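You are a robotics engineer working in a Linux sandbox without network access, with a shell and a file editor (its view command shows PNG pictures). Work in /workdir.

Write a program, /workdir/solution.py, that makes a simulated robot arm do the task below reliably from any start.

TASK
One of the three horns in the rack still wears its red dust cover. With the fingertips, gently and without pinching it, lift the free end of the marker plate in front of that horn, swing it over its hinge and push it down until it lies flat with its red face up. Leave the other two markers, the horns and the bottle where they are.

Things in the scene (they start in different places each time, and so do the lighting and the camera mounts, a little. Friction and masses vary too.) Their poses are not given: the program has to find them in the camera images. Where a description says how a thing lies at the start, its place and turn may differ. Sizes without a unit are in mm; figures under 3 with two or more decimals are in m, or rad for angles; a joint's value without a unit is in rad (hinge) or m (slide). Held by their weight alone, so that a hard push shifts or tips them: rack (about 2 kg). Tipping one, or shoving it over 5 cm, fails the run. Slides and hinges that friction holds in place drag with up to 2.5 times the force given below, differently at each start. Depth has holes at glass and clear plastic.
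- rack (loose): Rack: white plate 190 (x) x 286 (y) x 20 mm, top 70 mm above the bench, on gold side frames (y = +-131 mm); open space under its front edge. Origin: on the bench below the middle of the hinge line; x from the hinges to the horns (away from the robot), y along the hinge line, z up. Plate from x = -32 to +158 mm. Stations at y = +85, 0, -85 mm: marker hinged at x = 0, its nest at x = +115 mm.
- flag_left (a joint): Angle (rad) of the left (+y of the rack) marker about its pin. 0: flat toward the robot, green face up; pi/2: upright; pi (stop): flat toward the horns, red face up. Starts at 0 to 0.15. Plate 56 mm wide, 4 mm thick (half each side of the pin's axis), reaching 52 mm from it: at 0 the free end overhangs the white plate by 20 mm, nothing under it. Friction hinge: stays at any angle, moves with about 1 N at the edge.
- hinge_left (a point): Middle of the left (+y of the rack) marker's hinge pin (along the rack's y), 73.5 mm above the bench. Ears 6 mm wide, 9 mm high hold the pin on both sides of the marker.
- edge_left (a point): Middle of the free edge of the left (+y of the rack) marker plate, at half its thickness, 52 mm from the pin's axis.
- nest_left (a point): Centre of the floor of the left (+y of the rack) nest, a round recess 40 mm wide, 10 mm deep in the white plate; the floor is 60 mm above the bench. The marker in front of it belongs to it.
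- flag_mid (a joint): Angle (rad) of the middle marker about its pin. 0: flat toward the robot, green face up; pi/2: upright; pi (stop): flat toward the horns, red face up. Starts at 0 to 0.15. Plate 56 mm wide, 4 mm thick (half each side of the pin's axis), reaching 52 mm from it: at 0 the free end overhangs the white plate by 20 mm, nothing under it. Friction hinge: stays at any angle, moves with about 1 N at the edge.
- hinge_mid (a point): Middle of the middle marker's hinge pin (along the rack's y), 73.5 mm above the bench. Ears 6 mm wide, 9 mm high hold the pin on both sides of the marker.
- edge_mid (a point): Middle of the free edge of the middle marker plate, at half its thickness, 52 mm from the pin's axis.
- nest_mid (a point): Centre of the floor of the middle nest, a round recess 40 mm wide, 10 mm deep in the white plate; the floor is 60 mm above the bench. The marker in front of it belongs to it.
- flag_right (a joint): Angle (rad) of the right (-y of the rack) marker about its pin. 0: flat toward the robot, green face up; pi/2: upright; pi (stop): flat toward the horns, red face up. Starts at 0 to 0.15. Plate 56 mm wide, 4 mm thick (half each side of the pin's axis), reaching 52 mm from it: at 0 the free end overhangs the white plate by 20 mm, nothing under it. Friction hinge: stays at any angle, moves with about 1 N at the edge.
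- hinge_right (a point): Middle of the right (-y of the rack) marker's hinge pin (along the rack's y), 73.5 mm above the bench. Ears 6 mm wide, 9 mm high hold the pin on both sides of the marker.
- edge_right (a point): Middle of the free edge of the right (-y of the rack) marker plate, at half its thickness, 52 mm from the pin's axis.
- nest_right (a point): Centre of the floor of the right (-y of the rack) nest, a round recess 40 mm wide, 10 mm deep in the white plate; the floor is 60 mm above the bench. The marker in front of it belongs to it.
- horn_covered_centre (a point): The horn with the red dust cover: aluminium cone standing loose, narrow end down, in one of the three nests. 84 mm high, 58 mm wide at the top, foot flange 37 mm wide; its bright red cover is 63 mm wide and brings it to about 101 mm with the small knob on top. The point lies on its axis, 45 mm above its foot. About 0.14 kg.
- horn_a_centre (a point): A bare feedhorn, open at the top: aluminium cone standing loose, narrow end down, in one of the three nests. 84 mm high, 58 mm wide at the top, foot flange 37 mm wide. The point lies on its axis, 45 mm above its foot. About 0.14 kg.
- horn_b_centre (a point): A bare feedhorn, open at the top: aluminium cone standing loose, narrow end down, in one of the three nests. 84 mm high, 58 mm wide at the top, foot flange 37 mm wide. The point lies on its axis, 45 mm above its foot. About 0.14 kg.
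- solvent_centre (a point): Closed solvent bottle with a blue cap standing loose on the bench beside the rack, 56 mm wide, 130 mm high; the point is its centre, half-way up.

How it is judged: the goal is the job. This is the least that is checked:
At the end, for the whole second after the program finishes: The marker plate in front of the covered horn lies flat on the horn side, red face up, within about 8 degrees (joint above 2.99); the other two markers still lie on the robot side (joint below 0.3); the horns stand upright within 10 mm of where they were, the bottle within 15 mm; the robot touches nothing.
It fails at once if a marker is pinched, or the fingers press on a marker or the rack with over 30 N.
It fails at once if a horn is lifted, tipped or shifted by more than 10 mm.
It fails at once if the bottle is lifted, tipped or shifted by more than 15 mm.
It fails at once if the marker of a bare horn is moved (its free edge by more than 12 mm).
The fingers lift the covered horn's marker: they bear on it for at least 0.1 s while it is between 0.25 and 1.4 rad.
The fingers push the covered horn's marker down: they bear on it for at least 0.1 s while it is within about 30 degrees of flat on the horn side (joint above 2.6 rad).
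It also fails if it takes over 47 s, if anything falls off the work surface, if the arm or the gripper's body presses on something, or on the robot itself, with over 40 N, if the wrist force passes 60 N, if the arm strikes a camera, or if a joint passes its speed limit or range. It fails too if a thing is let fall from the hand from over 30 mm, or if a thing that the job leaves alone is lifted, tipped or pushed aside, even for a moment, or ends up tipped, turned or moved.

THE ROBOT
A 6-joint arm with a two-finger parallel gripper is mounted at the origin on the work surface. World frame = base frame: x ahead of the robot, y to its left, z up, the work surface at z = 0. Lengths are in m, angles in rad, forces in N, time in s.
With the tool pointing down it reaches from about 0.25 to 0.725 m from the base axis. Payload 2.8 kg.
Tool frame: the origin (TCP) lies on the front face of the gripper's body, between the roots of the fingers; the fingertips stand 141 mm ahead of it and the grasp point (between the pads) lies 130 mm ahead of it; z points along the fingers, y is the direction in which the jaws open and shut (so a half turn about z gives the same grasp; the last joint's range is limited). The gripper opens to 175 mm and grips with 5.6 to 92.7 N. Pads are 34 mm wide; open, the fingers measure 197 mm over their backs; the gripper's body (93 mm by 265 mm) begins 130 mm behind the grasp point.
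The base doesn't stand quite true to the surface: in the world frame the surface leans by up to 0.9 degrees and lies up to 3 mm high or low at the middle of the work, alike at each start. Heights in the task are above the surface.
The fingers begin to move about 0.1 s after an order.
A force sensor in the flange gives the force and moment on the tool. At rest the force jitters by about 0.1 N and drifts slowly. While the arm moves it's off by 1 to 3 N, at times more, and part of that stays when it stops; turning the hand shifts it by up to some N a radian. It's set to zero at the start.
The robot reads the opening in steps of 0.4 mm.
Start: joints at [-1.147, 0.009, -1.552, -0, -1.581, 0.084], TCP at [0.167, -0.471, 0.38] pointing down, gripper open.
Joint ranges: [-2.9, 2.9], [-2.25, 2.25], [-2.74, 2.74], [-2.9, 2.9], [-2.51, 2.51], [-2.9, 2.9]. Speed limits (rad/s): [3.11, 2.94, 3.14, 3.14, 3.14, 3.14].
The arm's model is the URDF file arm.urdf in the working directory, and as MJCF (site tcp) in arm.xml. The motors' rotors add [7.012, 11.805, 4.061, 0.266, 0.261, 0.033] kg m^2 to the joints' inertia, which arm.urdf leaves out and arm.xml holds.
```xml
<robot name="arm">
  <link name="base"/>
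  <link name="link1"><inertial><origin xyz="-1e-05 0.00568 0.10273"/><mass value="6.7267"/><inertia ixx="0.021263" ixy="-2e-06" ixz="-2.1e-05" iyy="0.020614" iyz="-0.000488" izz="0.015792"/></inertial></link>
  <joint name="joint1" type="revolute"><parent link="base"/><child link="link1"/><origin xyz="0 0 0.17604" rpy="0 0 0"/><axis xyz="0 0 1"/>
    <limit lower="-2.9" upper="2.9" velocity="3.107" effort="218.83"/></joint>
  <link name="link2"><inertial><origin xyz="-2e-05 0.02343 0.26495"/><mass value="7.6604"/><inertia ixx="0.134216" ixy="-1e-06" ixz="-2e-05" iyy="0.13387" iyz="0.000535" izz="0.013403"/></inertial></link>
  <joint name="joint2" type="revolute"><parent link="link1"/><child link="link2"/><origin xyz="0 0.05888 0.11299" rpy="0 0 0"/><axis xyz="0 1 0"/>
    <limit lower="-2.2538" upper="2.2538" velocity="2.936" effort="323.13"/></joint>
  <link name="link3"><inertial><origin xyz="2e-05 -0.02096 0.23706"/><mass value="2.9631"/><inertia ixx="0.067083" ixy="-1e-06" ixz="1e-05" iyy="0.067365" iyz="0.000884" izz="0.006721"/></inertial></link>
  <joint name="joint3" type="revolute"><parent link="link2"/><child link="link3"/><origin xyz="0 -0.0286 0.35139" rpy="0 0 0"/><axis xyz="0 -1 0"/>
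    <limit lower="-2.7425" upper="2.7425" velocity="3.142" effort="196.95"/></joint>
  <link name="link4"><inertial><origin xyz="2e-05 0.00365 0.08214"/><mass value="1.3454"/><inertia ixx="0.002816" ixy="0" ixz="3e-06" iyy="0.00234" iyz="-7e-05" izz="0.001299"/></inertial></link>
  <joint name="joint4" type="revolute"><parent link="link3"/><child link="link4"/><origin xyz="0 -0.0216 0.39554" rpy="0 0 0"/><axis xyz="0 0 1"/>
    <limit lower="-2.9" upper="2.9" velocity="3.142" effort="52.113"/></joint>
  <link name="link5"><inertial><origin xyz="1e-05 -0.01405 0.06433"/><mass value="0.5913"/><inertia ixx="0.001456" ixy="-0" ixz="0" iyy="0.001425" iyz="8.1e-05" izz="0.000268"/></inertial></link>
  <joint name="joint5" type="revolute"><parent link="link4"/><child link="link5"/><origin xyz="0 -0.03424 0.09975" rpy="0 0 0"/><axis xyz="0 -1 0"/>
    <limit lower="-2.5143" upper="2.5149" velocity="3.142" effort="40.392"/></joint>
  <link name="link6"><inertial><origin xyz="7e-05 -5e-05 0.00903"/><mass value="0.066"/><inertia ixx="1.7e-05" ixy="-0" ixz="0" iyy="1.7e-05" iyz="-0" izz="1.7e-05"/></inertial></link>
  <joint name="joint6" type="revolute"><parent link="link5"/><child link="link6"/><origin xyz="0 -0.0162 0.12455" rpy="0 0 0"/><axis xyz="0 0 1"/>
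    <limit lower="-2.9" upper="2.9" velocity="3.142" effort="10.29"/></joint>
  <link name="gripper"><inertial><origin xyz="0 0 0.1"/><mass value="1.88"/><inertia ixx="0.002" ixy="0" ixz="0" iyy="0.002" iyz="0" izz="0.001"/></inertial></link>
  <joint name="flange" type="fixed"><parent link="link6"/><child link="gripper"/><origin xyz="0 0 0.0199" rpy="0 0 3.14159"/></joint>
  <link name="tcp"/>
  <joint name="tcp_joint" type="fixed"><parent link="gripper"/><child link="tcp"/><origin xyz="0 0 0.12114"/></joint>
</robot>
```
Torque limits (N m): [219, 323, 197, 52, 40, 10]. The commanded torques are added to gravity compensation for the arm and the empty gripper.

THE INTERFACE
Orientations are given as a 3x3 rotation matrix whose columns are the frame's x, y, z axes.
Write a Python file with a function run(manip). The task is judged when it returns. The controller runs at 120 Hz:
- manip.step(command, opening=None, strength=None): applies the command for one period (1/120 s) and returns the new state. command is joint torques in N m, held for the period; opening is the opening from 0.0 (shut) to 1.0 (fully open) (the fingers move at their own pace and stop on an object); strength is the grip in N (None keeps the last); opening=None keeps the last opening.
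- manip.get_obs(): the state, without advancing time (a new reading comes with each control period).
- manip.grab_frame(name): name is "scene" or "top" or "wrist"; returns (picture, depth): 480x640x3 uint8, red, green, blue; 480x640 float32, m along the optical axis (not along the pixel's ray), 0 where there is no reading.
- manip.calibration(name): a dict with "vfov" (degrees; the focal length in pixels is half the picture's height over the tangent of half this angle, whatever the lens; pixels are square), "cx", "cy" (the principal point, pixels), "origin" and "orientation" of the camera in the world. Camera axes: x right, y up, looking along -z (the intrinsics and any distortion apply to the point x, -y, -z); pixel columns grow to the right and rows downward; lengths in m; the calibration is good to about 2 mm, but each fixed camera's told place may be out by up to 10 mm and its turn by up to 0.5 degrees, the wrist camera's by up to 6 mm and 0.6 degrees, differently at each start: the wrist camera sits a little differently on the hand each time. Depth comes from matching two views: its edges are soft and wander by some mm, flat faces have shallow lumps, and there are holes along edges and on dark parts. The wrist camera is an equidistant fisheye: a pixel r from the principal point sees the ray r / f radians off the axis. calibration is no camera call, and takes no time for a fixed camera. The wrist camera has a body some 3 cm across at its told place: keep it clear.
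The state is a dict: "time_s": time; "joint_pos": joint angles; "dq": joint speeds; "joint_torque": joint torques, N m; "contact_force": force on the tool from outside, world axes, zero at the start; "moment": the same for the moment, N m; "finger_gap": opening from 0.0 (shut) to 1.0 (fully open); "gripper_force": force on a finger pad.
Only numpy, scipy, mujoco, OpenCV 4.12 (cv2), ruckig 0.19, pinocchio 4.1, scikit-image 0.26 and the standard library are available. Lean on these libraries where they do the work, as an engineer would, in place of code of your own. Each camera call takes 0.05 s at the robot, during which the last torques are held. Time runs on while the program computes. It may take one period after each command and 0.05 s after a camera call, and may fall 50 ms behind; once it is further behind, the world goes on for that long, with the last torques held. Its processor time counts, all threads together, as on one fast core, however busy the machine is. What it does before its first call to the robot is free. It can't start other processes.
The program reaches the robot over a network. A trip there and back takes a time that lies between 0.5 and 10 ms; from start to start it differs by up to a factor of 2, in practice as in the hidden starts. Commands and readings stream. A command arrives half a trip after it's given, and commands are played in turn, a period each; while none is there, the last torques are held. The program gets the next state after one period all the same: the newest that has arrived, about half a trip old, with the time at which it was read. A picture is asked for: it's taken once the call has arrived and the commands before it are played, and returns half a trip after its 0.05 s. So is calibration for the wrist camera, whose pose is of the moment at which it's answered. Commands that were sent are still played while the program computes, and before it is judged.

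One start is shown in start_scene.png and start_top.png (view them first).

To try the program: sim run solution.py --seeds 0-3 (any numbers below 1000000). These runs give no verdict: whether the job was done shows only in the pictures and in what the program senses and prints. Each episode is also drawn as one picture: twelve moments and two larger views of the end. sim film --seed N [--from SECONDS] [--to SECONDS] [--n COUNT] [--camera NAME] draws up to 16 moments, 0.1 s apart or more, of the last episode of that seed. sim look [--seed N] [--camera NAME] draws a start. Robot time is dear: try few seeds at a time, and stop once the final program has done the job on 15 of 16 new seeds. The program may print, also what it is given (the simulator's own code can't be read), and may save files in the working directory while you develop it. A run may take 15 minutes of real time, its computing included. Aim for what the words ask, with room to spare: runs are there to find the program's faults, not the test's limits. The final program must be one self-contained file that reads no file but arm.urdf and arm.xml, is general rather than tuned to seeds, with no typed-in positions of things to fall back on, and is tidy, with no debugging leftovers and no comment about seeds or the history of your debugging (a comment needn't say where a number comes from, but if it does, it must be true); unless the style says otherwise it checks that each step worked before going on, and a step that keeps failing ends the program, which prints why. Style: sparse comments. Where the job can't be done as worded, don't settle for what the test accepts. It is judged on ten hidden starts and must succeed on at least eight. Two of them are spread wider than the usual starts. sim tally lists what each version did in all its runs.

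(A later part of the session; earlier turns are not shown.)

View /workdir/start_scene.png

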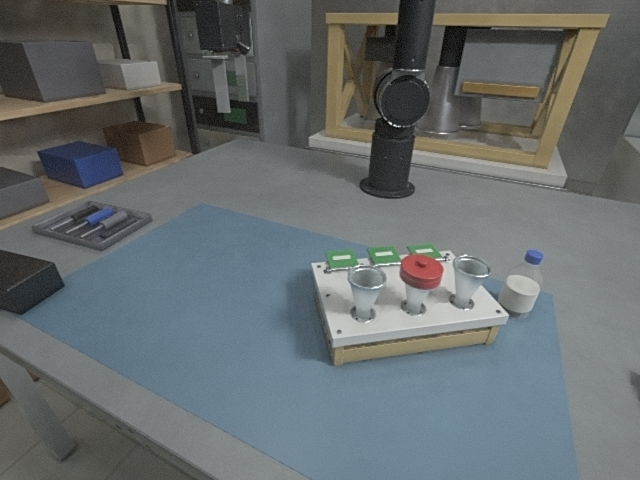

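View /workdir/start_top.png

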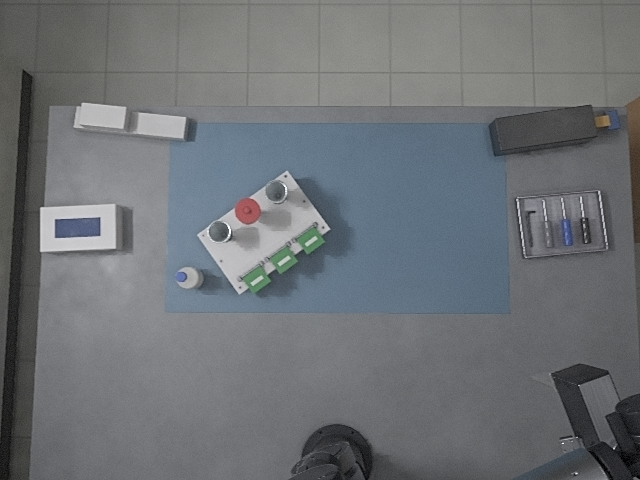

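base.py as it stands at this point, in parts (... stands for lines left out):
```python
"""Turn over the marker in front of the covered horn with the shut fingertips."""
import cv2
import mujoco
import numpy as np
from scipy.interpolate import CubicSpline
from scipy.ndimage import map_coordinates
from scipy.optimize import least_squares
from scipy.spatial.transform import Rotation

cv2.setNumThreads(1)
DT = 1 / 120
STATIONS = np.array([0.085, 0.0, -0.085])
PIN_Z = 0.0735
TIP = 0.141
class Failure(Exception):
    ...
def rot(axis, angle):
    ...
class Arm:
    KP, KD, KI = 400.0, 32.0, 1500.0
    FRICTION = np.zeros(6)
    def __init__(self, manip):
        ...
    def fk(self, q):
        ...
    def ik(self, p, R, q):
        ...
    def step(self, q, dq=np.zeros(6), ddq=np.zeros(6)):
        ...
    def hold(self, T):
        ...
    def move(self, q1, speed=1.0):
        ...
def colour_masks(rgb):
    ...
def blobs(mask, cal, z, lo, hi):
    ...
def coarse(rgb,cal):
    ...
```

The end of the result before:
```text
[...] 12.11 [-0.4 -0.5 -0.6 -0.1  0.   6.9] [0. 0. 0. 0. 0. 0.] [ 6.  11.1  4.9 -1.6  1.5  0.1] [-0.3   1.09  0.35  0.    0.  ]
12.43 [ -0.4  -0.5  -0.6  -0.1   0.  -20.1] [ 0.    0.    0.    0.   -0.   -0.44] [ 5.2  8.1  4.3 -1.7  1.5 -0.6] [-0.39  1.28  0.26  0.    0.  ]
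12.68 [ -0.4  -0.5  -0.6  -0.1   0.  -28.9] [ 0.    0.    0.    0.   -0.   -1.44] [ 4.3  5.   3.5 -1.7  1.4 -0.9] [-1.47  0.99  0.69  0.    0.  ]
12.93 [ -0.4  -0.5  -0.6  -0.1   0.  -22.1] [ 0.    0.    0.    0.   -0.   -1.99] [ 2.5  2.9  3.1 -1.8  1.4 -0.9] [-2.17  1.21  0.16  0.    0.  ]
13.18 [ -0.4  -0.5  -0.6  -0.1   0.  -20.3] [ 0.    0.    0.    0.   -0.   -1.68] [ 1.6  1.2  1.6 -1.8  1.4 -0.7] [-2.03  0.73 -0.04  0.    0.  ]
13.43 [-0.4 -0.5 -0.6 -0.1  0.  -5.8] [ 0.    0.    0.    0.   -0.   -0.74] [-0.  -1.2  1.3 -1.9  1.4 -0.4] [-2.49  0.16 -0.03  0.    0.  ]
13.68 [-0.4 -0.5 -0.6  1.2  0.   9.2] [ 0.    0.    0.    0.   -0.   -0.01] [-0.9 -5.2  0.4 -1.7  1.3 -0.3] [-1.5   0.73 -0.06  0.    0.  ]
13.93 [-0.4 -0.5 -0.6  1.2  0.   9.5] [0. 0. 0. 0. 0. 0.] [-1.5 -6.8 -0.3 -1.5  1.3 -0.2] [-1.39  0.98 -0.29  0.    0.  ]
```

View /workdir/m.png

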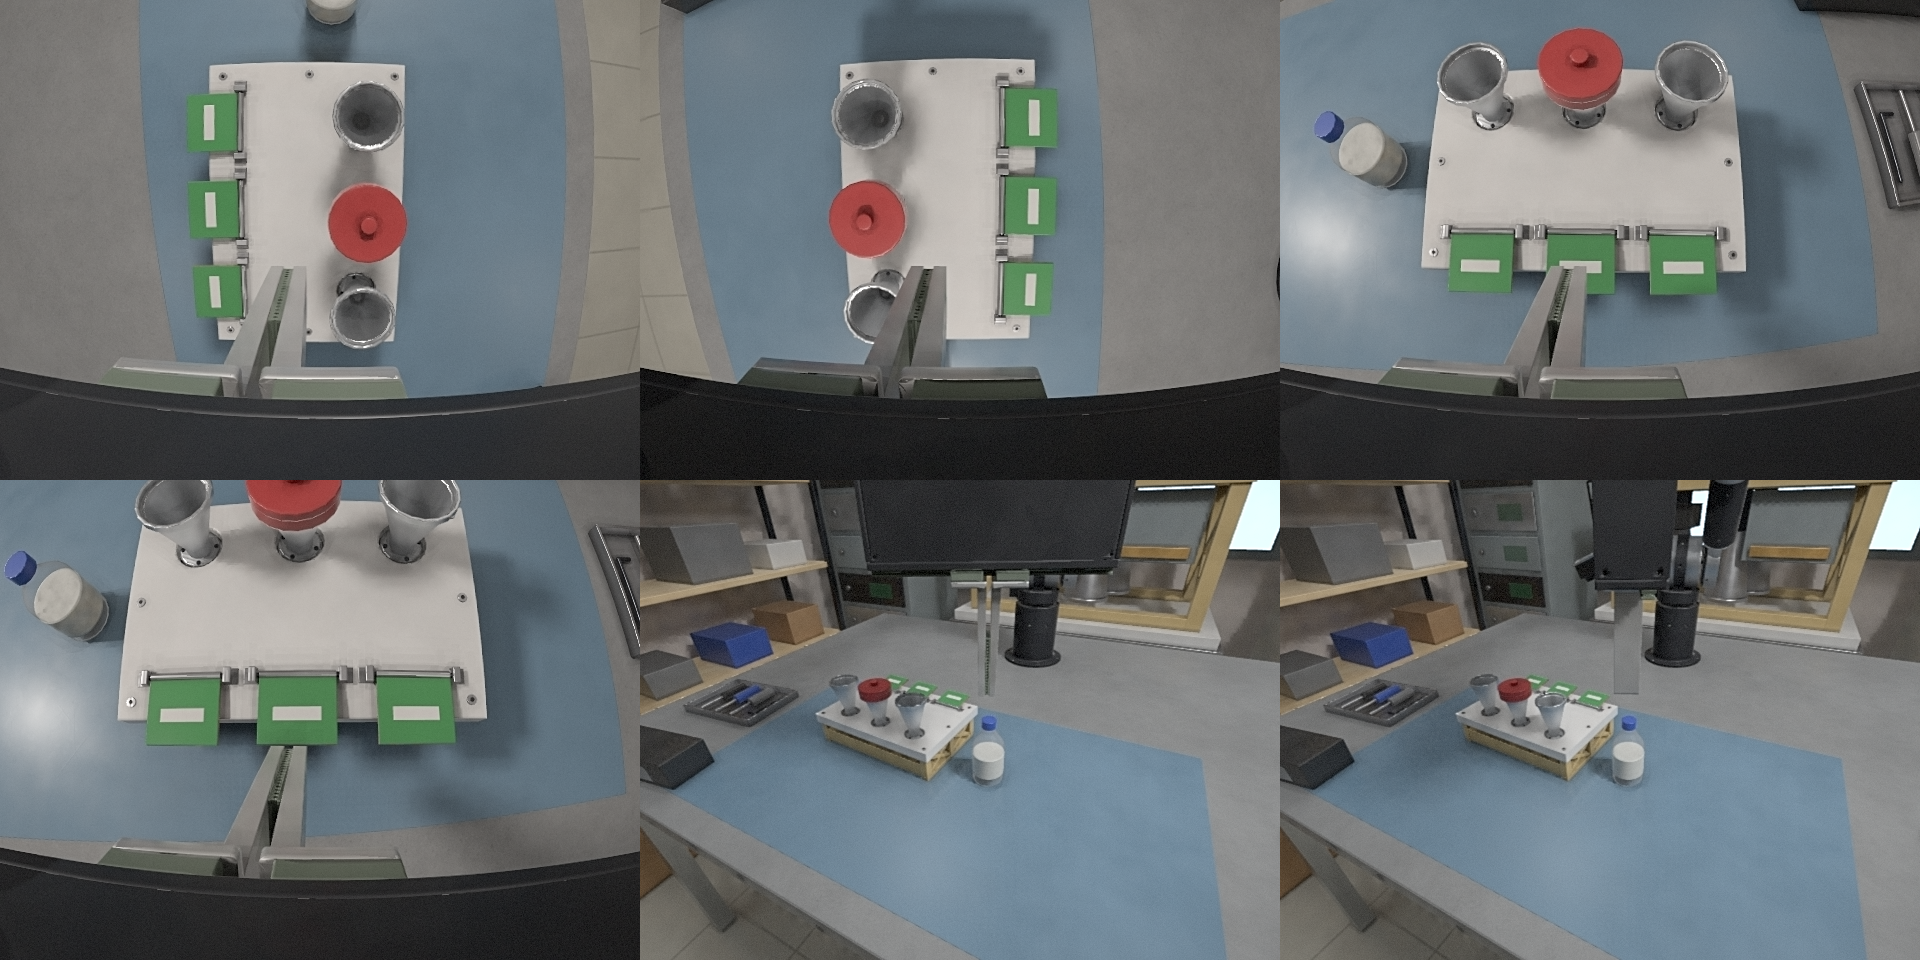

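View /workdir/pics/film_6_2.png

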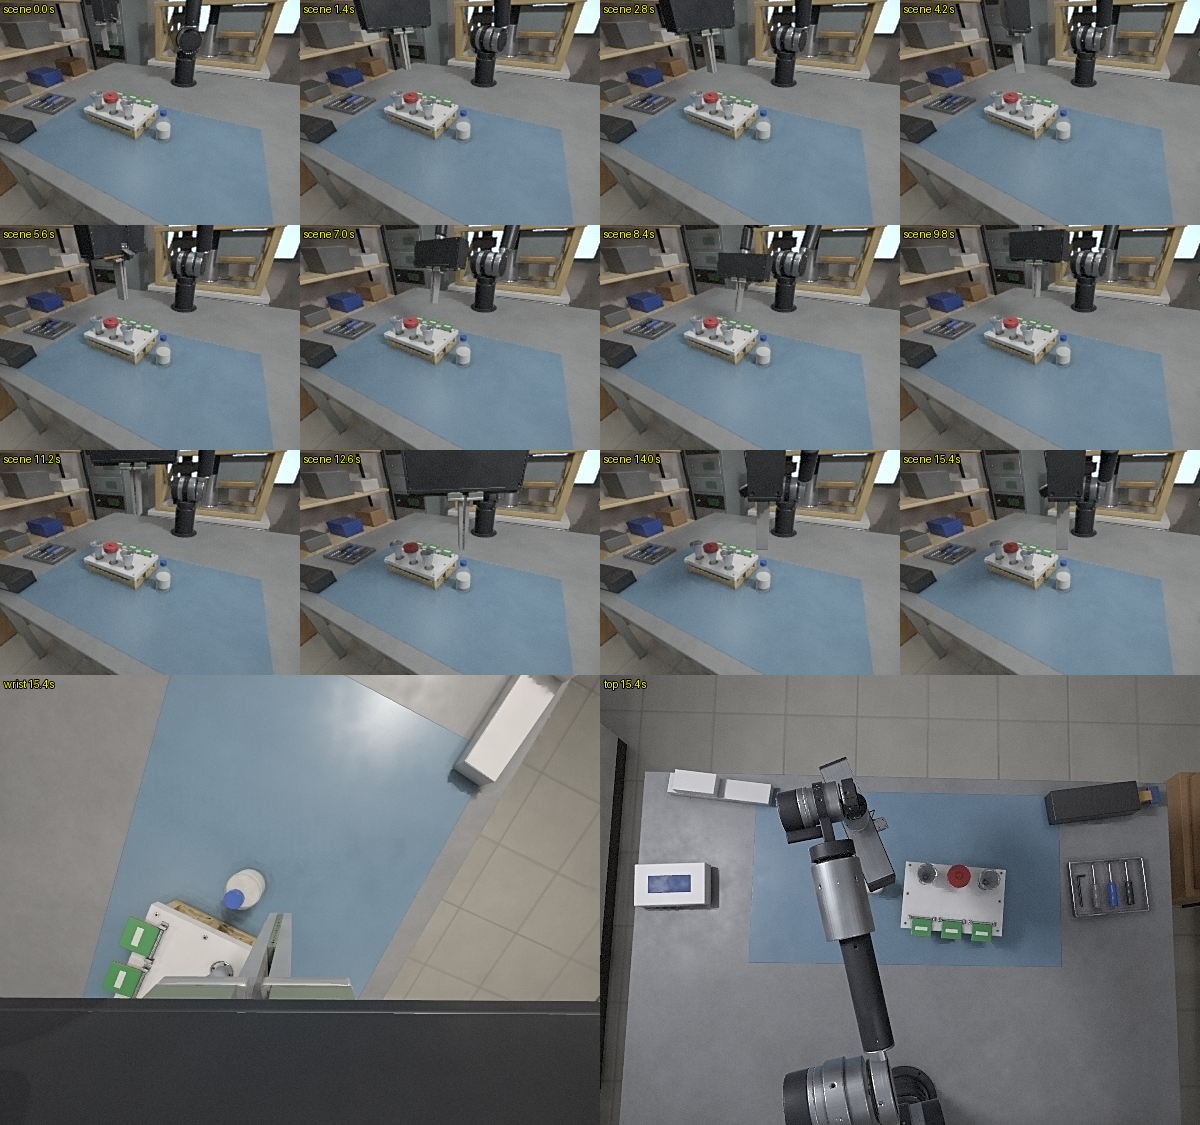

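```bash
cd /workdir; cat > solution.py <<'E'
"""Turn over the marker in front of the covered horn with the shut fingertips.

The top camera finds the rack; three wrist views fix its pose and the wrist camera's mount.
The hand leans back, reaches under the marker's free end, carries it over the pin and presses it flat.
"""
from dataclasses import dataclass

import cv2
import mujoco
import numpy as np
from scipy.interpolate import CubicSpline
from scipy.ndimage import gaussian_filter1d, map_coordinates
from scipy.optimize import least_squares

cv2.setNumThreads(1)

DT = 1 / 120
X, Y, Z = np.eye(3)

NAMES = ("left", "middle", "right")
STATIONS = np.array([0.085, 0.0, -0.085])
PLATE_FRONT, PLATE_BACK, PLATE_SIDE, PLATE_Z = -0.032, 0.158, 0.143, 0.070
PIN_Z = 0.0735
MARKER_LENGTH, MARKER_HALF_WIDTH, MARKER_HALF_THICK = 0.052, 0.028, 0.002
NEST_X, COVER_Z = 0.115, 0.150

FINGER_LENGTH, FINGER_WIDTH = 0.141, 0.034
LIGHTEST_GRIP = 5.6

SWING_RADIUS = 0.040
PRESS_RADIUS = 0.036
PRESS_FORCE = 7.0
BUMP_FORCE = 8.0
SWING_FORCE = 14.0
LAST_TRY_TIME = 29.0


class Failure(Exception):
    pass


def rot(vector):
    return cv2.Rodrigues(np.array(vector, float))[0]


@dataclass
class Pose:
    p: np.ndarray
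    R: np.ndarray

    def __matmul__(self, other):
        return Pose(self.to_world(other.p), self.R @ other.R)

    def to_world(self, points):
        return points @ self.R.T + self.p

    def to_local(self, points):
        return (points - self.p) @ self.R

    def nudged(self, twist):
        return self @ Pose(twist[:3], rot(twist[3:]))


class Arm:
    """Kinematics of the point between the fingertips, and joint tracking with the jaws shut."""

    KP, KD, KI = 450.0, 32.0, 1500.0
    WRIST_KP = np.array([0, 0, 0, 40.0, 40.0, 8.0])
    DRY_FRICTION = np.array([5.5, 8.5, 4.5, 1.2, 1.2, 0.25])
    VISCOUS_FRICTION = np.array([3.0, 5.0, 2.5, 0.4, 0.4, 0.2])

    def __init__(self, manip):
        self.model = mujoco.MjModel.from_xml_path("arm.xml")
        self.model.opt.gravity[:] = 0
        self.model.opt.disableflags |= mujoco.mjtDisableBit.mjDSBL_CONSTRAINT
        self.data = mujoco.MjData(self.model)
        self.manip = manip
        self.obs = manip.get_obs()
        self.q = np.array(self.obs["joint_pos"])
        self.integral = np.zeros(6)
        self.force = np.zeros(3)

    def fk(self, q):
        self.data.qpos[:] = q
        mujoco.mj_kinematics(self.model, self.data)
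        tcp = self.data.site("tcp")
        R = tcp.xmat.reshape(3, 3).copy()
        return Pose(tcp.xpos + FINGER_LENGTH * R[:, 2], R)

    def tip(self):
        return self.fk(self.obs["joint_pos"])

    def ik(self, goal, q, margin=0.05):
        q, J = q.copy(), np.zeros((6, 6))
        for _ in range(80):
            here = self.fk(q)
            error = np.r_[goal.p - here.p, cv2.Rodrigues(goal.R @ here.R.T)[0].ravel()]
            if np.abs(error).max() < 2e-5:
                if np.all(np.abs(q) < self.model.jnt_range[:, 1] - margin):
                    return q
                break
            mujoco.mj_comPos(self.model, self.data)
            mujoco.mj_jac(self.model, self.data, J[:3], J[3:], here.p, self.model.body("gripper").id)
            step = J.T @ np.linalg.solve(J @ J.T + 1e-6 * np.eye(6), error)
            q += step * min(1.0, 0.3 / np.abs(step).max())
        raise Failure(f"the fingertips cannot reach {goal.p.round(3)}")

    def step(self, q, dq, ddq):
        error = q - self.obs["joint_pos"]
        self.integral = np.clip(self.integral + error * DT, -0.004, 0.004)
        self.data.qpos[:], self.data.qvel[:] = q, dq
        self.data.qacc[:] = ddq + self.KP * error + self.KD * (dq - self.obs["dq"]) + self.KI * self.integral
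        mujoco.mj_inverse(self.model, self.data)
        friction = self.DRY_FRICTION * np.tanh(dq / 0.01) + self.VISCOUS_FRICTION * dq
        self.obs = self.manip.step(self.data.qfrc_inverse + self.WRIST_KP * error + friction, 0.0, LIGHTEST_GRIP)
        self.force = 0.75 * self.force + 0.25 * self.obs["contact_force"]
        self.q = q

    def hold(self, seconds):
        for _ in range(round(seconds / DT)):
            self.step(self.q, np.zeros(6), np.zeros(6))

    def follow(self, joints, seconds, stop=None):
        """Track evenly spaced joint waypoints from rest to rest; False if stop() ended the move."""
        path = CubicSpline(np.linspace(0, 1, len(joints)), joints)
        u = np.linspace(0, 1, round(seconds / DT) + 1)
        q = path(10 * u**3 - 15 * u**4 + 6 * u**5)
        dq = np.gradient(q, DT, axis=0)
        for sample in zip(q, dq, np.gradient(dq, DT, axis=0)):
            self.step(*sample)
            if stop and stop():
                return False
        return True

    def travel(self, q):
        seconds = max(1.0, 1.875 * np.max(np.abs(q - self.q) / [1.1, 1.0, 1.0, 1.3, 1.3, 2.2]))
        if not self.follow([self.q, q], seconds, self.guard(20.0)):
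            raise Failure("the hand met something on its way")

    def trace(self, points, R, speed, stop=None):
        """Move the fingertips along a polyline with rounded corners, at the given mean speed."""
        points = np.vstack([self.fk(self.q).p, points])
        along = np.r_[0, np.cumsum(np.linalg.norm(np.diff(points, axis=0), axis=1))]
        even = np.linspace(0, along[-1], int(along[-1] / 0.003) + 3)
        points = np.column_stack([np.interp(even, along, column) for column in points.T])
        for _ in range(2):
            points[1:-1] = (points[:-2] + 2 * points[1:-1] + points[2:]) / 4
        joints = [self.q]
        for point in points[1:]:
            joints.append(self.ik(Pose(point, R), joints[-1]))
        return self.follow(joints, max(0.5, along[-1] / speed), stop)

    def guard(self, limit):
        rest = self.force.copy()
        return lambda: np.linalg.norm(self.force - rest) > limit


class View:
    """One picture with its camera model."""

    def __init__(self, rgb, calibration, fisheye):
        self.fisheye = fisheye
        self.pose = Pose(np.array(calibration["origin"]), np.array(calibration["orientation"]))
        self.focal = rgb.shape[0] / 2 / np.tan(np.radians(calibration["vfov"]) / 2)
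        self.centre = np.array([calibration["cx"], calibration["cy"]])
        r, g, b = cv2.split(cv2.GaussianBlur(rgb.astype(np.float32), (0, 0), 0.7))
        self.green = g - np.maximum(r, b)
        self.red = r - np.maximum(g, b)
        self.white = np.minimum(r, np.minimum(g, b))
        self.is_green = (self.green > np.maximum(0.16 * g, 8)).astype(np.uint8)
        self.is_red = (self.red > np.maximum(0.33 * r, 15)).astype(np.uint8)

    def project(self, points, mount):
        local = self.pose.nudged(mount).to_local(points) * [1, -1, -1]
        side = np.hypot(local[..., :1], local[..., 1:2]) + 1e-12
        radius = np.arctan2(side, local[..., 2:]) if self.fisheye else side / local[..., 2:]
        return self.centre + self.focal * radius * local[..., :2] / side

    def on_plane(self, pixels, height):
        offset = (pixels - self.centre) / self.focal
        radius = np.linalg.norm(offset, axis=1, keepdims=True) + 1e-12
        if self.fisheye:
            offset *= np.tan(radius) / radius
        rays = np.c_[offset * [1, -1], -np.ones(len(offset))] @ self.pose.R.T
        return self.pose.p + rays * (height - self.pose.p[2]) / rays[:, 2:]

    def patches(self, mask, height):
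        """Centres (x, y) of the patches of a mask that are about as large as a marker or the cover."""
        centres = []
        for contour in cv2.findContours(mask, cv2.RETR_EXTERNAL, cv2.CHAIN_APPROX_SIMPLE)[0]:
            if cv2.contourArea(contour) < 50:
                continue
            outline_mm = 1000 * self.on_plane(cv2.convexHull(contour)[:, 0], height)[:, :2]
            m = cv2.moments(outline_mm.astype(np.float32))
            if 1000 < m["m00"] < 5000:
                centres.append(np.array([m["m10"], m["m01"]]) / m["m00"] / 1000)
        return centres


def look(arm, camera):
    arm.hold(0.2)
    rgb, _ = arm.manip.grab_frame(camera)
    view = View(rgb, arm.manip.calibration(camera), camera == "wrist")
    arm.obs = arm.manip.get_obs()
    return view


def sample(image, pixels):
    return map_coordinates(image, [pixels[..., 1], pixels[..., 0]], float, order=1, mode="nearest")


def marker_points(station, angle, radial, across, lift=MARKER_HALF_THICK):
    """Rack coordinates of points of a marker; lift is positive on its green face."""
    c, s = np.cos(angle), np.sin(angle)
    parts = lift * s - radial * c, STATIONS[station] + across, PIN_Z + radial * s + lift * c
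    return np.stack(np.broadcast_arrays(*parts), axis=-1)


def spot_rack(view):
    """Rough rack pose and the covered horn's station, from a row of three green patches and a red one."""
    greens = view.patches(view.is_green, PIN_Z + 2 * MARKER_HALF_THICK)
    covers = view.patches(view.is_red, COVER_Z)
    for left in greens:
        for right in greens:
            middle, span = (left + right) / 2, left - right
            if abs(np.linalg.norm(span) - np.ptp(STATIONS)) > 0.02:
                continue
            if min(np.linalg.norm(green - middle) for green in greens) > 0.015:
                continue
            R = rot(Z * np.arctan2(-span[0], span[1]))
            rack = Pose(np.r_[middle, 0] + R[:, 0] * MARKER_LENGTH / 2, R)
            for cover in covers:
                x, y, _ = rack.to_local(np.r_[cover, 0])
                miss = np.hypot(x - NEST_X, y - STATIONS)
                if miss.min() < 0.025:
                    return rack, int(miss.argmin())
    return None


def find_rack(arm, camera):
    for _ in range(5):
        view = look(arm, camera)
        found = spot_rack(view)
        if found:
            return *found, view
    raise Failure(f"the {camera} camera shows no rack with three green markers and a red cover")


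def rack_outline(angles):
    """Points on the edges of the markers and the plate, their outward normals, and which are a marker's."""
    radial, across = np.linspace(0.012, 0.047, 8), np.linspace(-0.023, 0.023, 10)
    edges = []
    for i, angle in enumerate(angles):
        edges.append((marker_points(i, angle, MARKER_LENGTH, across), -X))
        edges += [(marker_points(i, angle, radial, side * MARKER_HALF_WIDTH), side * Y) for side in (1, -1)]
    on_markers = sum(len(points) for points, _ in edges)
    for side in (1, -1):
        y = side * PLATE_SIDE
        edges.append((np.linspace([PLATE_FRONT, y, PLATE_Z], [PLATE_BACK, y, PLATE_Z], 22)[1:-1], side * Y))
    for x, normal in ((PLATE_FRONT, -X), (PLATE_BACK, X)):
        points = np.linspace([x, -PLATE_SIDE, PLATE_Z], [x, PLATE_SIDE, PLATE_Z], 60)[1:-1]
        in_the_open = np.abs(points[:, 1:2] - STATIONS).min(axis=1) > MARKER_HALF_WIDTH + 0.006
        edges.append((points[in_the_open], normal))
    normals = np.vstack([np.tile(normal, (len(points), 1)) for points, normal in edges])
    return np.vstack([points for points, _ in edges]), normals, np.arange(len(normals)) < on_markers


def match_edges(view, rack, mount, angles, reach):
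    """Search across the expected outline: indices of the points found, their pixels and image normals."""
    points, normals, on_marker = rack_outline(angles)
    offsets = np.arange(-reach, reach, 0.00025)
    pixels = view.project(rack.to_world(points[:, None] + offsets[:, None] * normals[:, None]), mount)
    profile = np.vstack([sample(view.green, pixels[on_marker]), sample(view.white, pixels[~on_marker])])
    fall = -gaussian_filter1d(profile, 2.5, axis=1, order=1, mode="nearest")
    best = fall.argmax(axis=1)
    side_hidden = np.sum((rack.to_local(view.pose.p) - points) * normals, axis=1) < 0
    clear = (fall.max(axis=1) > 0.8) & (best > 2) & (best < len(offsets) - 3)
    found = np.flatnonzero(clear & (on_marker | side_hidden))
    ends = view.project(rack.to_world(np.array([points, points + 0.001 * np.cross(Z, normals)])), mount)
    across = (ends[1] - ends[0])[found, ::-1] * [1, -1]
    return found, pixels[found, best[found]], across / np.linalg.norm(across, axis=1, keepdims=True)


def fit_rack(views, rough, pause):
    """Fit rack pose, wrist camera mount error and marker angles to the edges in all views."""
    expected = np.r_[np.zeros(12), np.full(3, 0.07)]
    spread = np.repeat([0.02, 0.004, 0.01, 0.05, 0.004, 0.007, 0.1], [2, 1, 2, 1, 3, 3, 3])

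    def misses(x, matches):
        points = rough.nudged(x[:6]).to_world(rack_outline(x[12:])[0])
        return [np.sum((view.project(points[found], x[6:12]) - pixels) * across, axis=1)
                for view, (found, pixels, across) in zip(views, matches)]

    def residuals(x, matches):
        return np.concatenate(misses(x, matches) + [0.5 * (x - expected) / spread])

    x = expected
    for reach, softness in ((0.022, 4.0), (0.008, 1.0), (0.004, 0.6)):
        matches = [match_edges(view, rough.nudged(x[:6]), x[6:12], x[12:], reach) for view in views]
        pause()
        x = least_squares(residuals, x, args=(matches,), x_scale=spread, loss="cauchy", f_scale=softness,
                          ftol=1e-3, max_nfev=12).x
        pause()
    agreeing = [int(np.sum(np.abs(miss) < 1.5)) for miss in misses(x, matches)]
    if min(agreeing) < 60 or np.any(np.abs(x - expected) > 4 * spread):
        return None
    return rough.nudged(x[:6]), x[6:12]


def marker_angle(view, rack, mount, station):
    """The angle whose silhouette and colour best cover the marker's pixels, and that overlap (0 to 1)."""
    radial = np.array([0.005, 0.028, MARKER_LENGTH, MARKER_LENGTH, MARKER_LENGTH, 0.028, 0.005])
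    across = np.array([1, 1, 1, 0, -1, -1, -1]) * MARKER_HALF_WIDTH
    angles = np.linspace(0, np.pi, 127)
    eye = rack.to_local(view.pose.p) - PIN_Z * Z
    facing = np.sign(eye[0] * np.sin(angles) + eye[2] * np.cos(angles))
    points = marker_points(station, angles[:, None], radial, across, facing[:, None] * MARKER_HALF_THICK)
    outlines = view.project(rack.to_world(points), mount)
    corner = np.maximum(outlines.min(axis=(0, 1)).astype(int), 0)
    end = np.maximum(outlines.max(axis=(0, 1)).astype(int) + 2, 0)
    green, red = (mask[corner[1]:end[1], corner[0]:end[0]] for mask in (view.is_green, view.is_red))
    if green.size == 0:
        return 0.0, 0.0
    shapes = np.zeros((len(angles), *green.shape), np.uint8)
    for shape, outline in zip(shapes, outlines):
        cv2.fillPoly(shape, [np.round(16 * (outline - corner)).astype(np.int32)], 1, shift=4)
    coloured = (green | red) & shapes.max(axis=0)
    overlap = [np.count_nonzero(shape & (green if side > 0 else red)) / max(np.count_nonzero(shape | coloured), 1)
               for shape, side in zip(shapes, facing)]
    return angles[np.argmax(overlap)], max(overlap)


class Stroke:
    """Hand poses at one station, given by the fingertips' leading corner (x, z) relative to the pin."""

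    def __init__(self, rack, station, lean):
        self.pin = rack @ Pose(STATIONS[station] * Y + PIN_Z * Z, np.eye(3))
        self.R = rack.R @ rot(-lean * Y) @ rot(np.pi * X)
        self.heel = -FINGER_WIDTH * np.array([np.cos(lean), np.sin(lean)])
        # Deep enough that the slanted fingers clear the free edge while their corner is under it.
        depth = min((MARKER_LENGTH - SWING_RADIUS + 0.004) / np.tan(lean) + MARKER_HALF_THICK, 0.050)
        self.under = np.array([-SWING_RADIUS, -depth])
        self.entry = np.array([-MARKER_LENGTH - 0.010, -depth])
        self.ready = np.array([self.entry[0], 0.035])

    def points(self, corners):
        corners = np.array(corners)
        return self.pin.to_world(corners[..., :1] * X + corners[..., 1:] * Z) - self.R[:, 0] * FINGER_WIDTH / 2

    def pose(self, corner):
        return Pose(self.points(corner), self.R)

    def corner(self, tip):
        return self.pin.to_local(tip.to_world(X * FINGER_WIDTH / 2))[::2]


def elbow_up(rack, turn=0.0):
    """A first guess for the inverse kinematics with the hand over the rack."""
    bearing, yaw = np.arctan2(rack.p[1], rack.p[0]), np.arctan2(rack.R[1, 0], rack.R[0, 0])
    return np.array([bearing, 0.0, -2.0, 0.0, -1.0, bearing - yaw - turn])


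def choose_lean(arm, rack, station):
    """The most lean that keeps the elbow well off its stop."""
    for lean in np.radians(np.arange(28, 11, -2)):
        stroke = Stroke(rack, station, lean)
        try:
            for corner in (stroke.entry, stroke.ready):
                arm.ik(stroke.pose(corner), elbow_up(rack), margin=0.15)
            return lean
        except Failure:
            continue
    raise Failure("the arm cannot reach under the marker")


def survey(arm):
    rack, station, _ = find_rack(arm, "top")
    lean = choose_lean(arm, rack, station)
    for height in (0.23, 0.26):
        views = []
        for side in (-1, 1):
            guess = elbow_up(rack, side * np.pi / 2)
            excess = guess[5] - np.clip(guess[5], -2.5, 2.5)
            hand = Pose(np.array([0.05, -0.03 * side, height]), rot((side * np.pi / 2 + excess) * Z) @ rot(np.pi * X))
            arm.travel(arm.ik(rack @ hand, guess))
            views.append(look(arm, "wrist"))
        sightings = [found for found in map(spot_rack, views) if found]
        if any(seen != station for _, seen in sightings):
            raise Failure("the cameras disagree on which horn is covered")
        if sightings:
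            rack = Pose(np.mean([pose.p for pose, _ in sightings], axis=0), sightings[0][0].R)
        stroke = Stroke(rack, station, lean)
        arm.travel(arm.ik(stroke.pose([stroke.ready[0], 0.15]), elbow_up(rack)))
        move_clear(arm, stroke, [stroke.ready], 0.12)
        views.append(look(arm, "wrist"))
        fit = fit_rack(views, rack, lambda: arm.hold(0.05))
        if fit:
            return *fit, station, lean
    raise Failure("the rack's outline does not fit the wrist pictures")


def move_clear(arm, stroke, corners, speed):
    if not arm.trace(stroke.points(corners), stroke.R, speed, arm.guard(2 * BUMP_FORCE)):
        raise Failure("the hand met something where the way should be clear")


def swing(arm, stroke):
    """Reach under the free end and carry it past upright; backs off and returns False when blocked."""
    start = stroke.corner(arm.tip())
    if start[0] > stroke.ready[0] + 0.015:
        move_clear(arm, stroke, [[stroke.ready[0], start[1]], stroke.ready], 0.1)
    way_in = [stroke.ready - [0, 0.015], stroke.entry + [0, 0.01], stroke.entry + [0.01, 0], stroke.under]
    if not arm.trace(stroke.points(way_in), stroke.R, 0.045, arm.guard(BUMP_FORCE)):
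        return back_off(arm, stroke, "on the way under the marker")
    arm.hold(0.1)
    arc = [SWING_RADIUS * np.array([-np.cos(a), np.sin(a)]) for a in np.linspace(0, np.pi / 2, 30)]
    over = [PRESS_RADIUS - stroke.heel[0], SWING_RADIUS - 0.008]
    if not arm.trace(stroke.points(arc + [over]), stroke.R, 0.035, arm.guard(SWING_FORCE)):
        return back_off(arm, stroke, "while swinging the marker")
    return True


def back_off(arm, stroke, when):
    print(f"Met resistance {when}; backing off.")
    arm.hold(0.1)
    x, z = stroke.corner(arm.tip())
    behind = x - 0.01 if x > 0 else stroke.entry[0]
    arm.trace(stroke.points([[behind, z + 0.005], [behind, MARKER_LENGTH + 0.03]]), stroke.R, 0.07)
    return False


def press(arm, stroke):
    """Lower the fingertips' heel until the marker bears on its stop; True if that was felt."""
    x, flat = [PRESS_RADIUS, MARKER_HALF_THICK] - stroke.heel
    arm.hold(0.1)
    rest = arm.force.copy()

    def pressed():
        return arm.force[2] - rest[2] > PRESS_FORCE

    free = arm.trace(stroke.points([x, flat + 0.003]), stroke.R, 0.02, pressed)
    free = free and arm.trace(stroke.points([x, flat - 0.009]), stroke.R, 0.005, pressed)
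    arm.hold(0.15)
    felt_stop = not free and abs(stroke.corner(arm.tip())[1] - flat) < 0.004
    arm.trace(stroke.points([x, flat + 0.015]), stroke.R, 0.04)
    return felt_stop


def inspect(arm, stroke, rack, mount):
    """Raise the hand clear and read the three markers' angles."""
    x, height = stroke.corner(arm.tip())[0], MARKER_LENGTH + 0.03
    move_clear(arm, stroke, [[min(x, 0.045), height], [-0.025, height]], 0.08)
    for _ in range(3):
        view = look(arm, "wrist")
        angles, overlaps = np.transpose([marker_angle(view, rack, mount, i) for i in range(3)])
        if overlaps.min() > 0.35:
            return angles
    raise Failure("the markers cannot be made out in the wrist picture")


def turn_marker(arm):
    rack, mount, station, lean = survey(arm)
    print(f"The {NAMES[station]} horn is covered.")
    stroke = Stroke(rack, station, lean)
    angle = 0.0
    for _ in range(3):
        if angle > 2.4:
            x = PRESS_RADIUS - stroke.heel[0]
            move_clear(arm, stroke, [[0.03, MARKER_LENGTH + 0.025], [x, 0.055], [x, SWING_RADIUS]], 0.06)
            felt_stop = press(arm, stroke)
        else:
            felt_stop = swing(arm, stroke) and press(arm, stroke)
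        angles = inspect(arm, stroke, rack, mount)
        angle = angles[station]
        print(f"Marker angles seen: {angles.round(2)} rad; stop felt: {felt_stop}.")
        if np.delete(angles, station).max() > 0.5:
            raise Failure("a bare horn's marker is raised")
        if angle > (2.95 if felt_stop else 3.08):
            return
        if arm.obs["time_s"] > LAST_TRY_TIME:
            break
    raise Failure("the marker does not lie flat")


def run(manip):
    arm = Arm(manip)
    try:
        turn_marker(arm)
        print("Done: the marker lies flat, red face up.")
    except Failure as failure:
        print(f"Stopped: {failure}.")
    arm.hold(0.3)
E
cat > t3.py <<'E'
import solution as S, numpy as np, pickle,glob,time,cv2
from solution import *
np.set_printoptions(precision=4,suppress=True,linewidth=150)
class M:
    def get_obs(s): return dict(joint_pos=np.zeros(6))
a=Arm(M());I=[]
for f in sorted(glob.glob('data/c_*')):
    d=pickle.load(open(f,'rb'));L=d['log']
    for j in range(6):
        rows=[];
        for r in L:
            if abs(r[25+j])>.03:
                a.data.qpos[:]=r[1:7];a.data.qvel[:]=r[7:13];a.data.qacc[:]=r[13:19];mujoco.mj_inverse(a.model,a.data)
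                rows.append([np.sign(r[25+j]),r[25+j],1,r[31+j]-a.data.qfrc_inverse[j]])
        rows=np.array(rows);print(j,np.linalg.lstsq(rows[:,:3],rows[:,3])[0])
    rough,st=spot_rack(View(d['top'][0][0],d['top'][1],False));print('top',rough.p,st)
    V=[View(v[0][0],v[1],True) for v in d['V']]
    for v,w in zip(V,d['V']):
        t=a.fk(w[2]['joint_pos']);s=spot_rack(v);print(t.to_local(v.pose.p),cv2.Rodrigues(t.R.T@v.pose.R)[0].ravel(),s and (s[0].p,s[1]))
    for idx in ([0,1],[0,3],[1,3],[0,1,2],[0,1,3]):
        t=time.process_time();r=fit_rack([V[i] for i in idx],rough,lambda:0)
        print(idx,r and (r[0].p,r[0].R[:,2],r[0].R[1,0],r[1]),time.process_time()-t)
    rack,mount=r
    for v,w in zip(V,d['V']):
        t=time.process_time();A=np.array([marker_angle(v,rack,mount,i) for i in range(3)]);print(A.T.ravel(),time.process_time()-t)
        P=rack.to_world(np.array([[x,y,.07] for x in np.linspace(.02,.06,10) for y in np.linspace(-.12,.12,20)]))
        print(' depth-model',np.median(sample(w[0][1],v.project(P,mount))+v.pose.nudged(mount).to_local(P)[:,2]))
        im=cv2.resize(w[0][0][...,::-1],None,fx=2,fy=2,interpolation=cv2.INTER_CUBIC)
        tip=a.fk(w[2]['joint_pos']).to_world(np.array([[.017,y,0] for y in(-.007,0,.007)]))
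        for p in v.project(np.vstack([rack.to_world(rack_outline(A[:,0])[0]),tip]),mount): cv2.circle(im,tuple((p*2+1).astype(int)),2,(0,0,255),-1)
        I.append(im[:760,150:1050])
cv2.imwrite('m.png',np.vstack([np.hstack([I[0],I[3]]),np.hstack([I[5],I[7]])]))
E
python t3.py
```

View /workdir/m.png

```text
0 [7.4067 4.5845 0.0519]
1 [11.2129  6.0434  0.1566]
2 [6.2532 2.2034 0.02  ]
3 [ 1.7213  0.0993 -0.013 ]
4 [ 1.6375  0.4591 -0.0507]
5 [ 0.3299  0.2807 -0.0011]
top [ 0.5172 -0.1242  0.    ] 1
[ 0.0832  0.0216 -0.2414] [2.0973 2.1    0.2456] (array([ 0.5103, -0.1288,  0.    ]), 1)
[ 0.0832  0.0217 -0.2414] [2.0973 2.1    0.2456] (array([ 0.5048, -0.121 ,  0.    ]), 1)
[ 0.0832  0.0217 -0.2414] [2.0973 2.1    0.2457] (array([ 0.5028, -0.1279,  0.    ]), 1)
[ 0.0832  0.0216 -0.2414] [2.0973 2.1    0.2456] (array([ 0.5022, -0.1279,  0.    ]), 1)
[0, 1] (array([ 0.5074, -0.1247, -0.0013]), array([ 0.0037, -0.0026,  1.    ]), np.float64(-0.074646878548029), array([-0.0015,  0.0035,  0.0021,  0.0006,  0.0035,  0.0004])) 0.21569020300000008
[0, 3] (array([ 0.5072, -0.1247, -0.0019]), array([ 0.0018, -0.0033,  1.    ]), np.float64(-0.07378951284233465), array([-0.0018,  0.0022,  0.0016,  0.0036,  0.0036,  0.0005])) 0.20151390299999994
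[1, 3] (array([ 0.5074, -0.125 , -0.0015]), array([ 0.0035, -0.0011,  1.    ]), np.float64(-0.0739966347734116), array([-0.0025,  0.003 ,  0.0021,  0.0023,  0.0011,  0.0009])) 0.21687091400000003
[0, 1, 2] (array([ 0.5073, -0.125 , -0.0012]), array([ 0.0058, -0.0014,  1.    ]), np.float64(-0.06942250513529023), array([-0.0021,  0.0034,  0.0022,  0.001 ,  0.0016,  0.0051])) 0.21836295499999991
[0, 1, 3] (array([ 0.5074, -0.1251, -0.0019]), array([ 0.0046, -0.0012,  1.    ]), np.float64(-0.06873413988958392), array([-0.002 ,  0.0034,  0.0016,  0.0012,  0.0018,  0.0059])) 0.228541388
[0.5236 0.0499 0.1247 0.8135 0.8073 0.7979] 0.008906871000000205
 depth-model -0.000668813720152539
[0.     0.0249 0.3491 0.8015 0.8057 0.8185] 0.010454016999999816
 depth-model -0.0003709058734546744
[0.0997 0.8727 0.1496 0.7996 0.6327 0.814 ] 0.009225660000000246
 depth-model -0.00032197370939324177
[0.0748 0.0997 0.0997 0.8104 0.8146 0.8205] 0.011912370000000116
 depth-model -0.0002181627009635867
0 [7.42   4.7737 0.0259]
1 [11.7971  4.9138  0.0689]
2 [6.1819 2.2931 0.0636]
3 [0.7645 4.7275 0.7645]
4 [ 1.5613  0.5937 -0.003 ]
5 [ 0.3207  0.2867 -0.0011]
top [0.6101 0.0239 0.    ] 0
[ 0.0831  0.0217 -0.2414] [2.0973 2.1    0.2457] (array([0.6122, 0.0048, 0.    ]), 0)
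[ 0.0832  0.0217 -0.2414] [2.0973 2.1    0.2457] (array([0.6205, 0.0119, 0.    ]), 0)
[ 0.0831  0.0217 -0.2414] [2.0973 2.1    0.2457] (array([0.6139, 0.0116, 0.    ]), 0)
[ 0.0831  0.0217 -0.2414] [2.0973 2.1    0.2457] None
[0, 1] (array([ 0.6175,  0.0086, -0.0005]), array([0.0087, 0.0009, 1.    ]), np.float64(0.2339877028885083), array([ 0.0039,  0.0016,  0.0009,  0.0033, -0.0002,  0.0002])) 0.23325573200000038
[0, 3] (array([ 0.6175,  0.009 , -0.0006]), array([ 0.0027, -0.0028,  1.    ]), np.float64(0.23421881696705044), array([ 0.0033,  0.0006,  0.0012,  0.0061, -0.0008, -0.0002])) 0.23642423099999998
[1, 3] (array([ 0.6176,  0.0088, -0.001 ]), array([ 0.0071, -0.0008,  1.    ]), np.float64(0.23431344125573125), array([ 0.0031,  0.0018,  0.0007,  0.0027, -0.0022,  0.0006])) 0.23768288299999973
[0, 1, 2] (array([ 0.6176,  0.0087, -0.0009]), array([ 0.008, -0.   ,  1.   ]), np.float64(0.23359600893022622), array([ 0.0031,  0.0017,  0.0007,  0.0031, -0.0019, -0.001 ])) 0.22880151400000015
[0, 1, 3] (array([ 0.6177,  0.0087, -0.0011]), array([ 0.0057, -0.0013,  1.    ]), np.float64(0.23489172620022272), array([ 0.0035,  0.0015,  0.0007,  0.0038, -0.0012,  0.0009])) 0.2407407130000001
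[0.5236 0.0249 0.0748 0.8006 0.7915 0.6414] 0.008406257999999944
 depth-model 0.0033125603301110973
[0.0249 0.374  0.374  0.8057 0.8049 0.8102] 0.008002233999999664
 depth-model 0.003458704387810041
[0.0997 0.1745 0.1745 0.766  0.8183 0.8039] 0.008772695000000219
 depth-model 0.003238475906608307
[0.0997 0.1745 0.1247 0.8091 0.8209 0.8127] 0.009598256999999943
 depth-model 0.0030087852515346125
```

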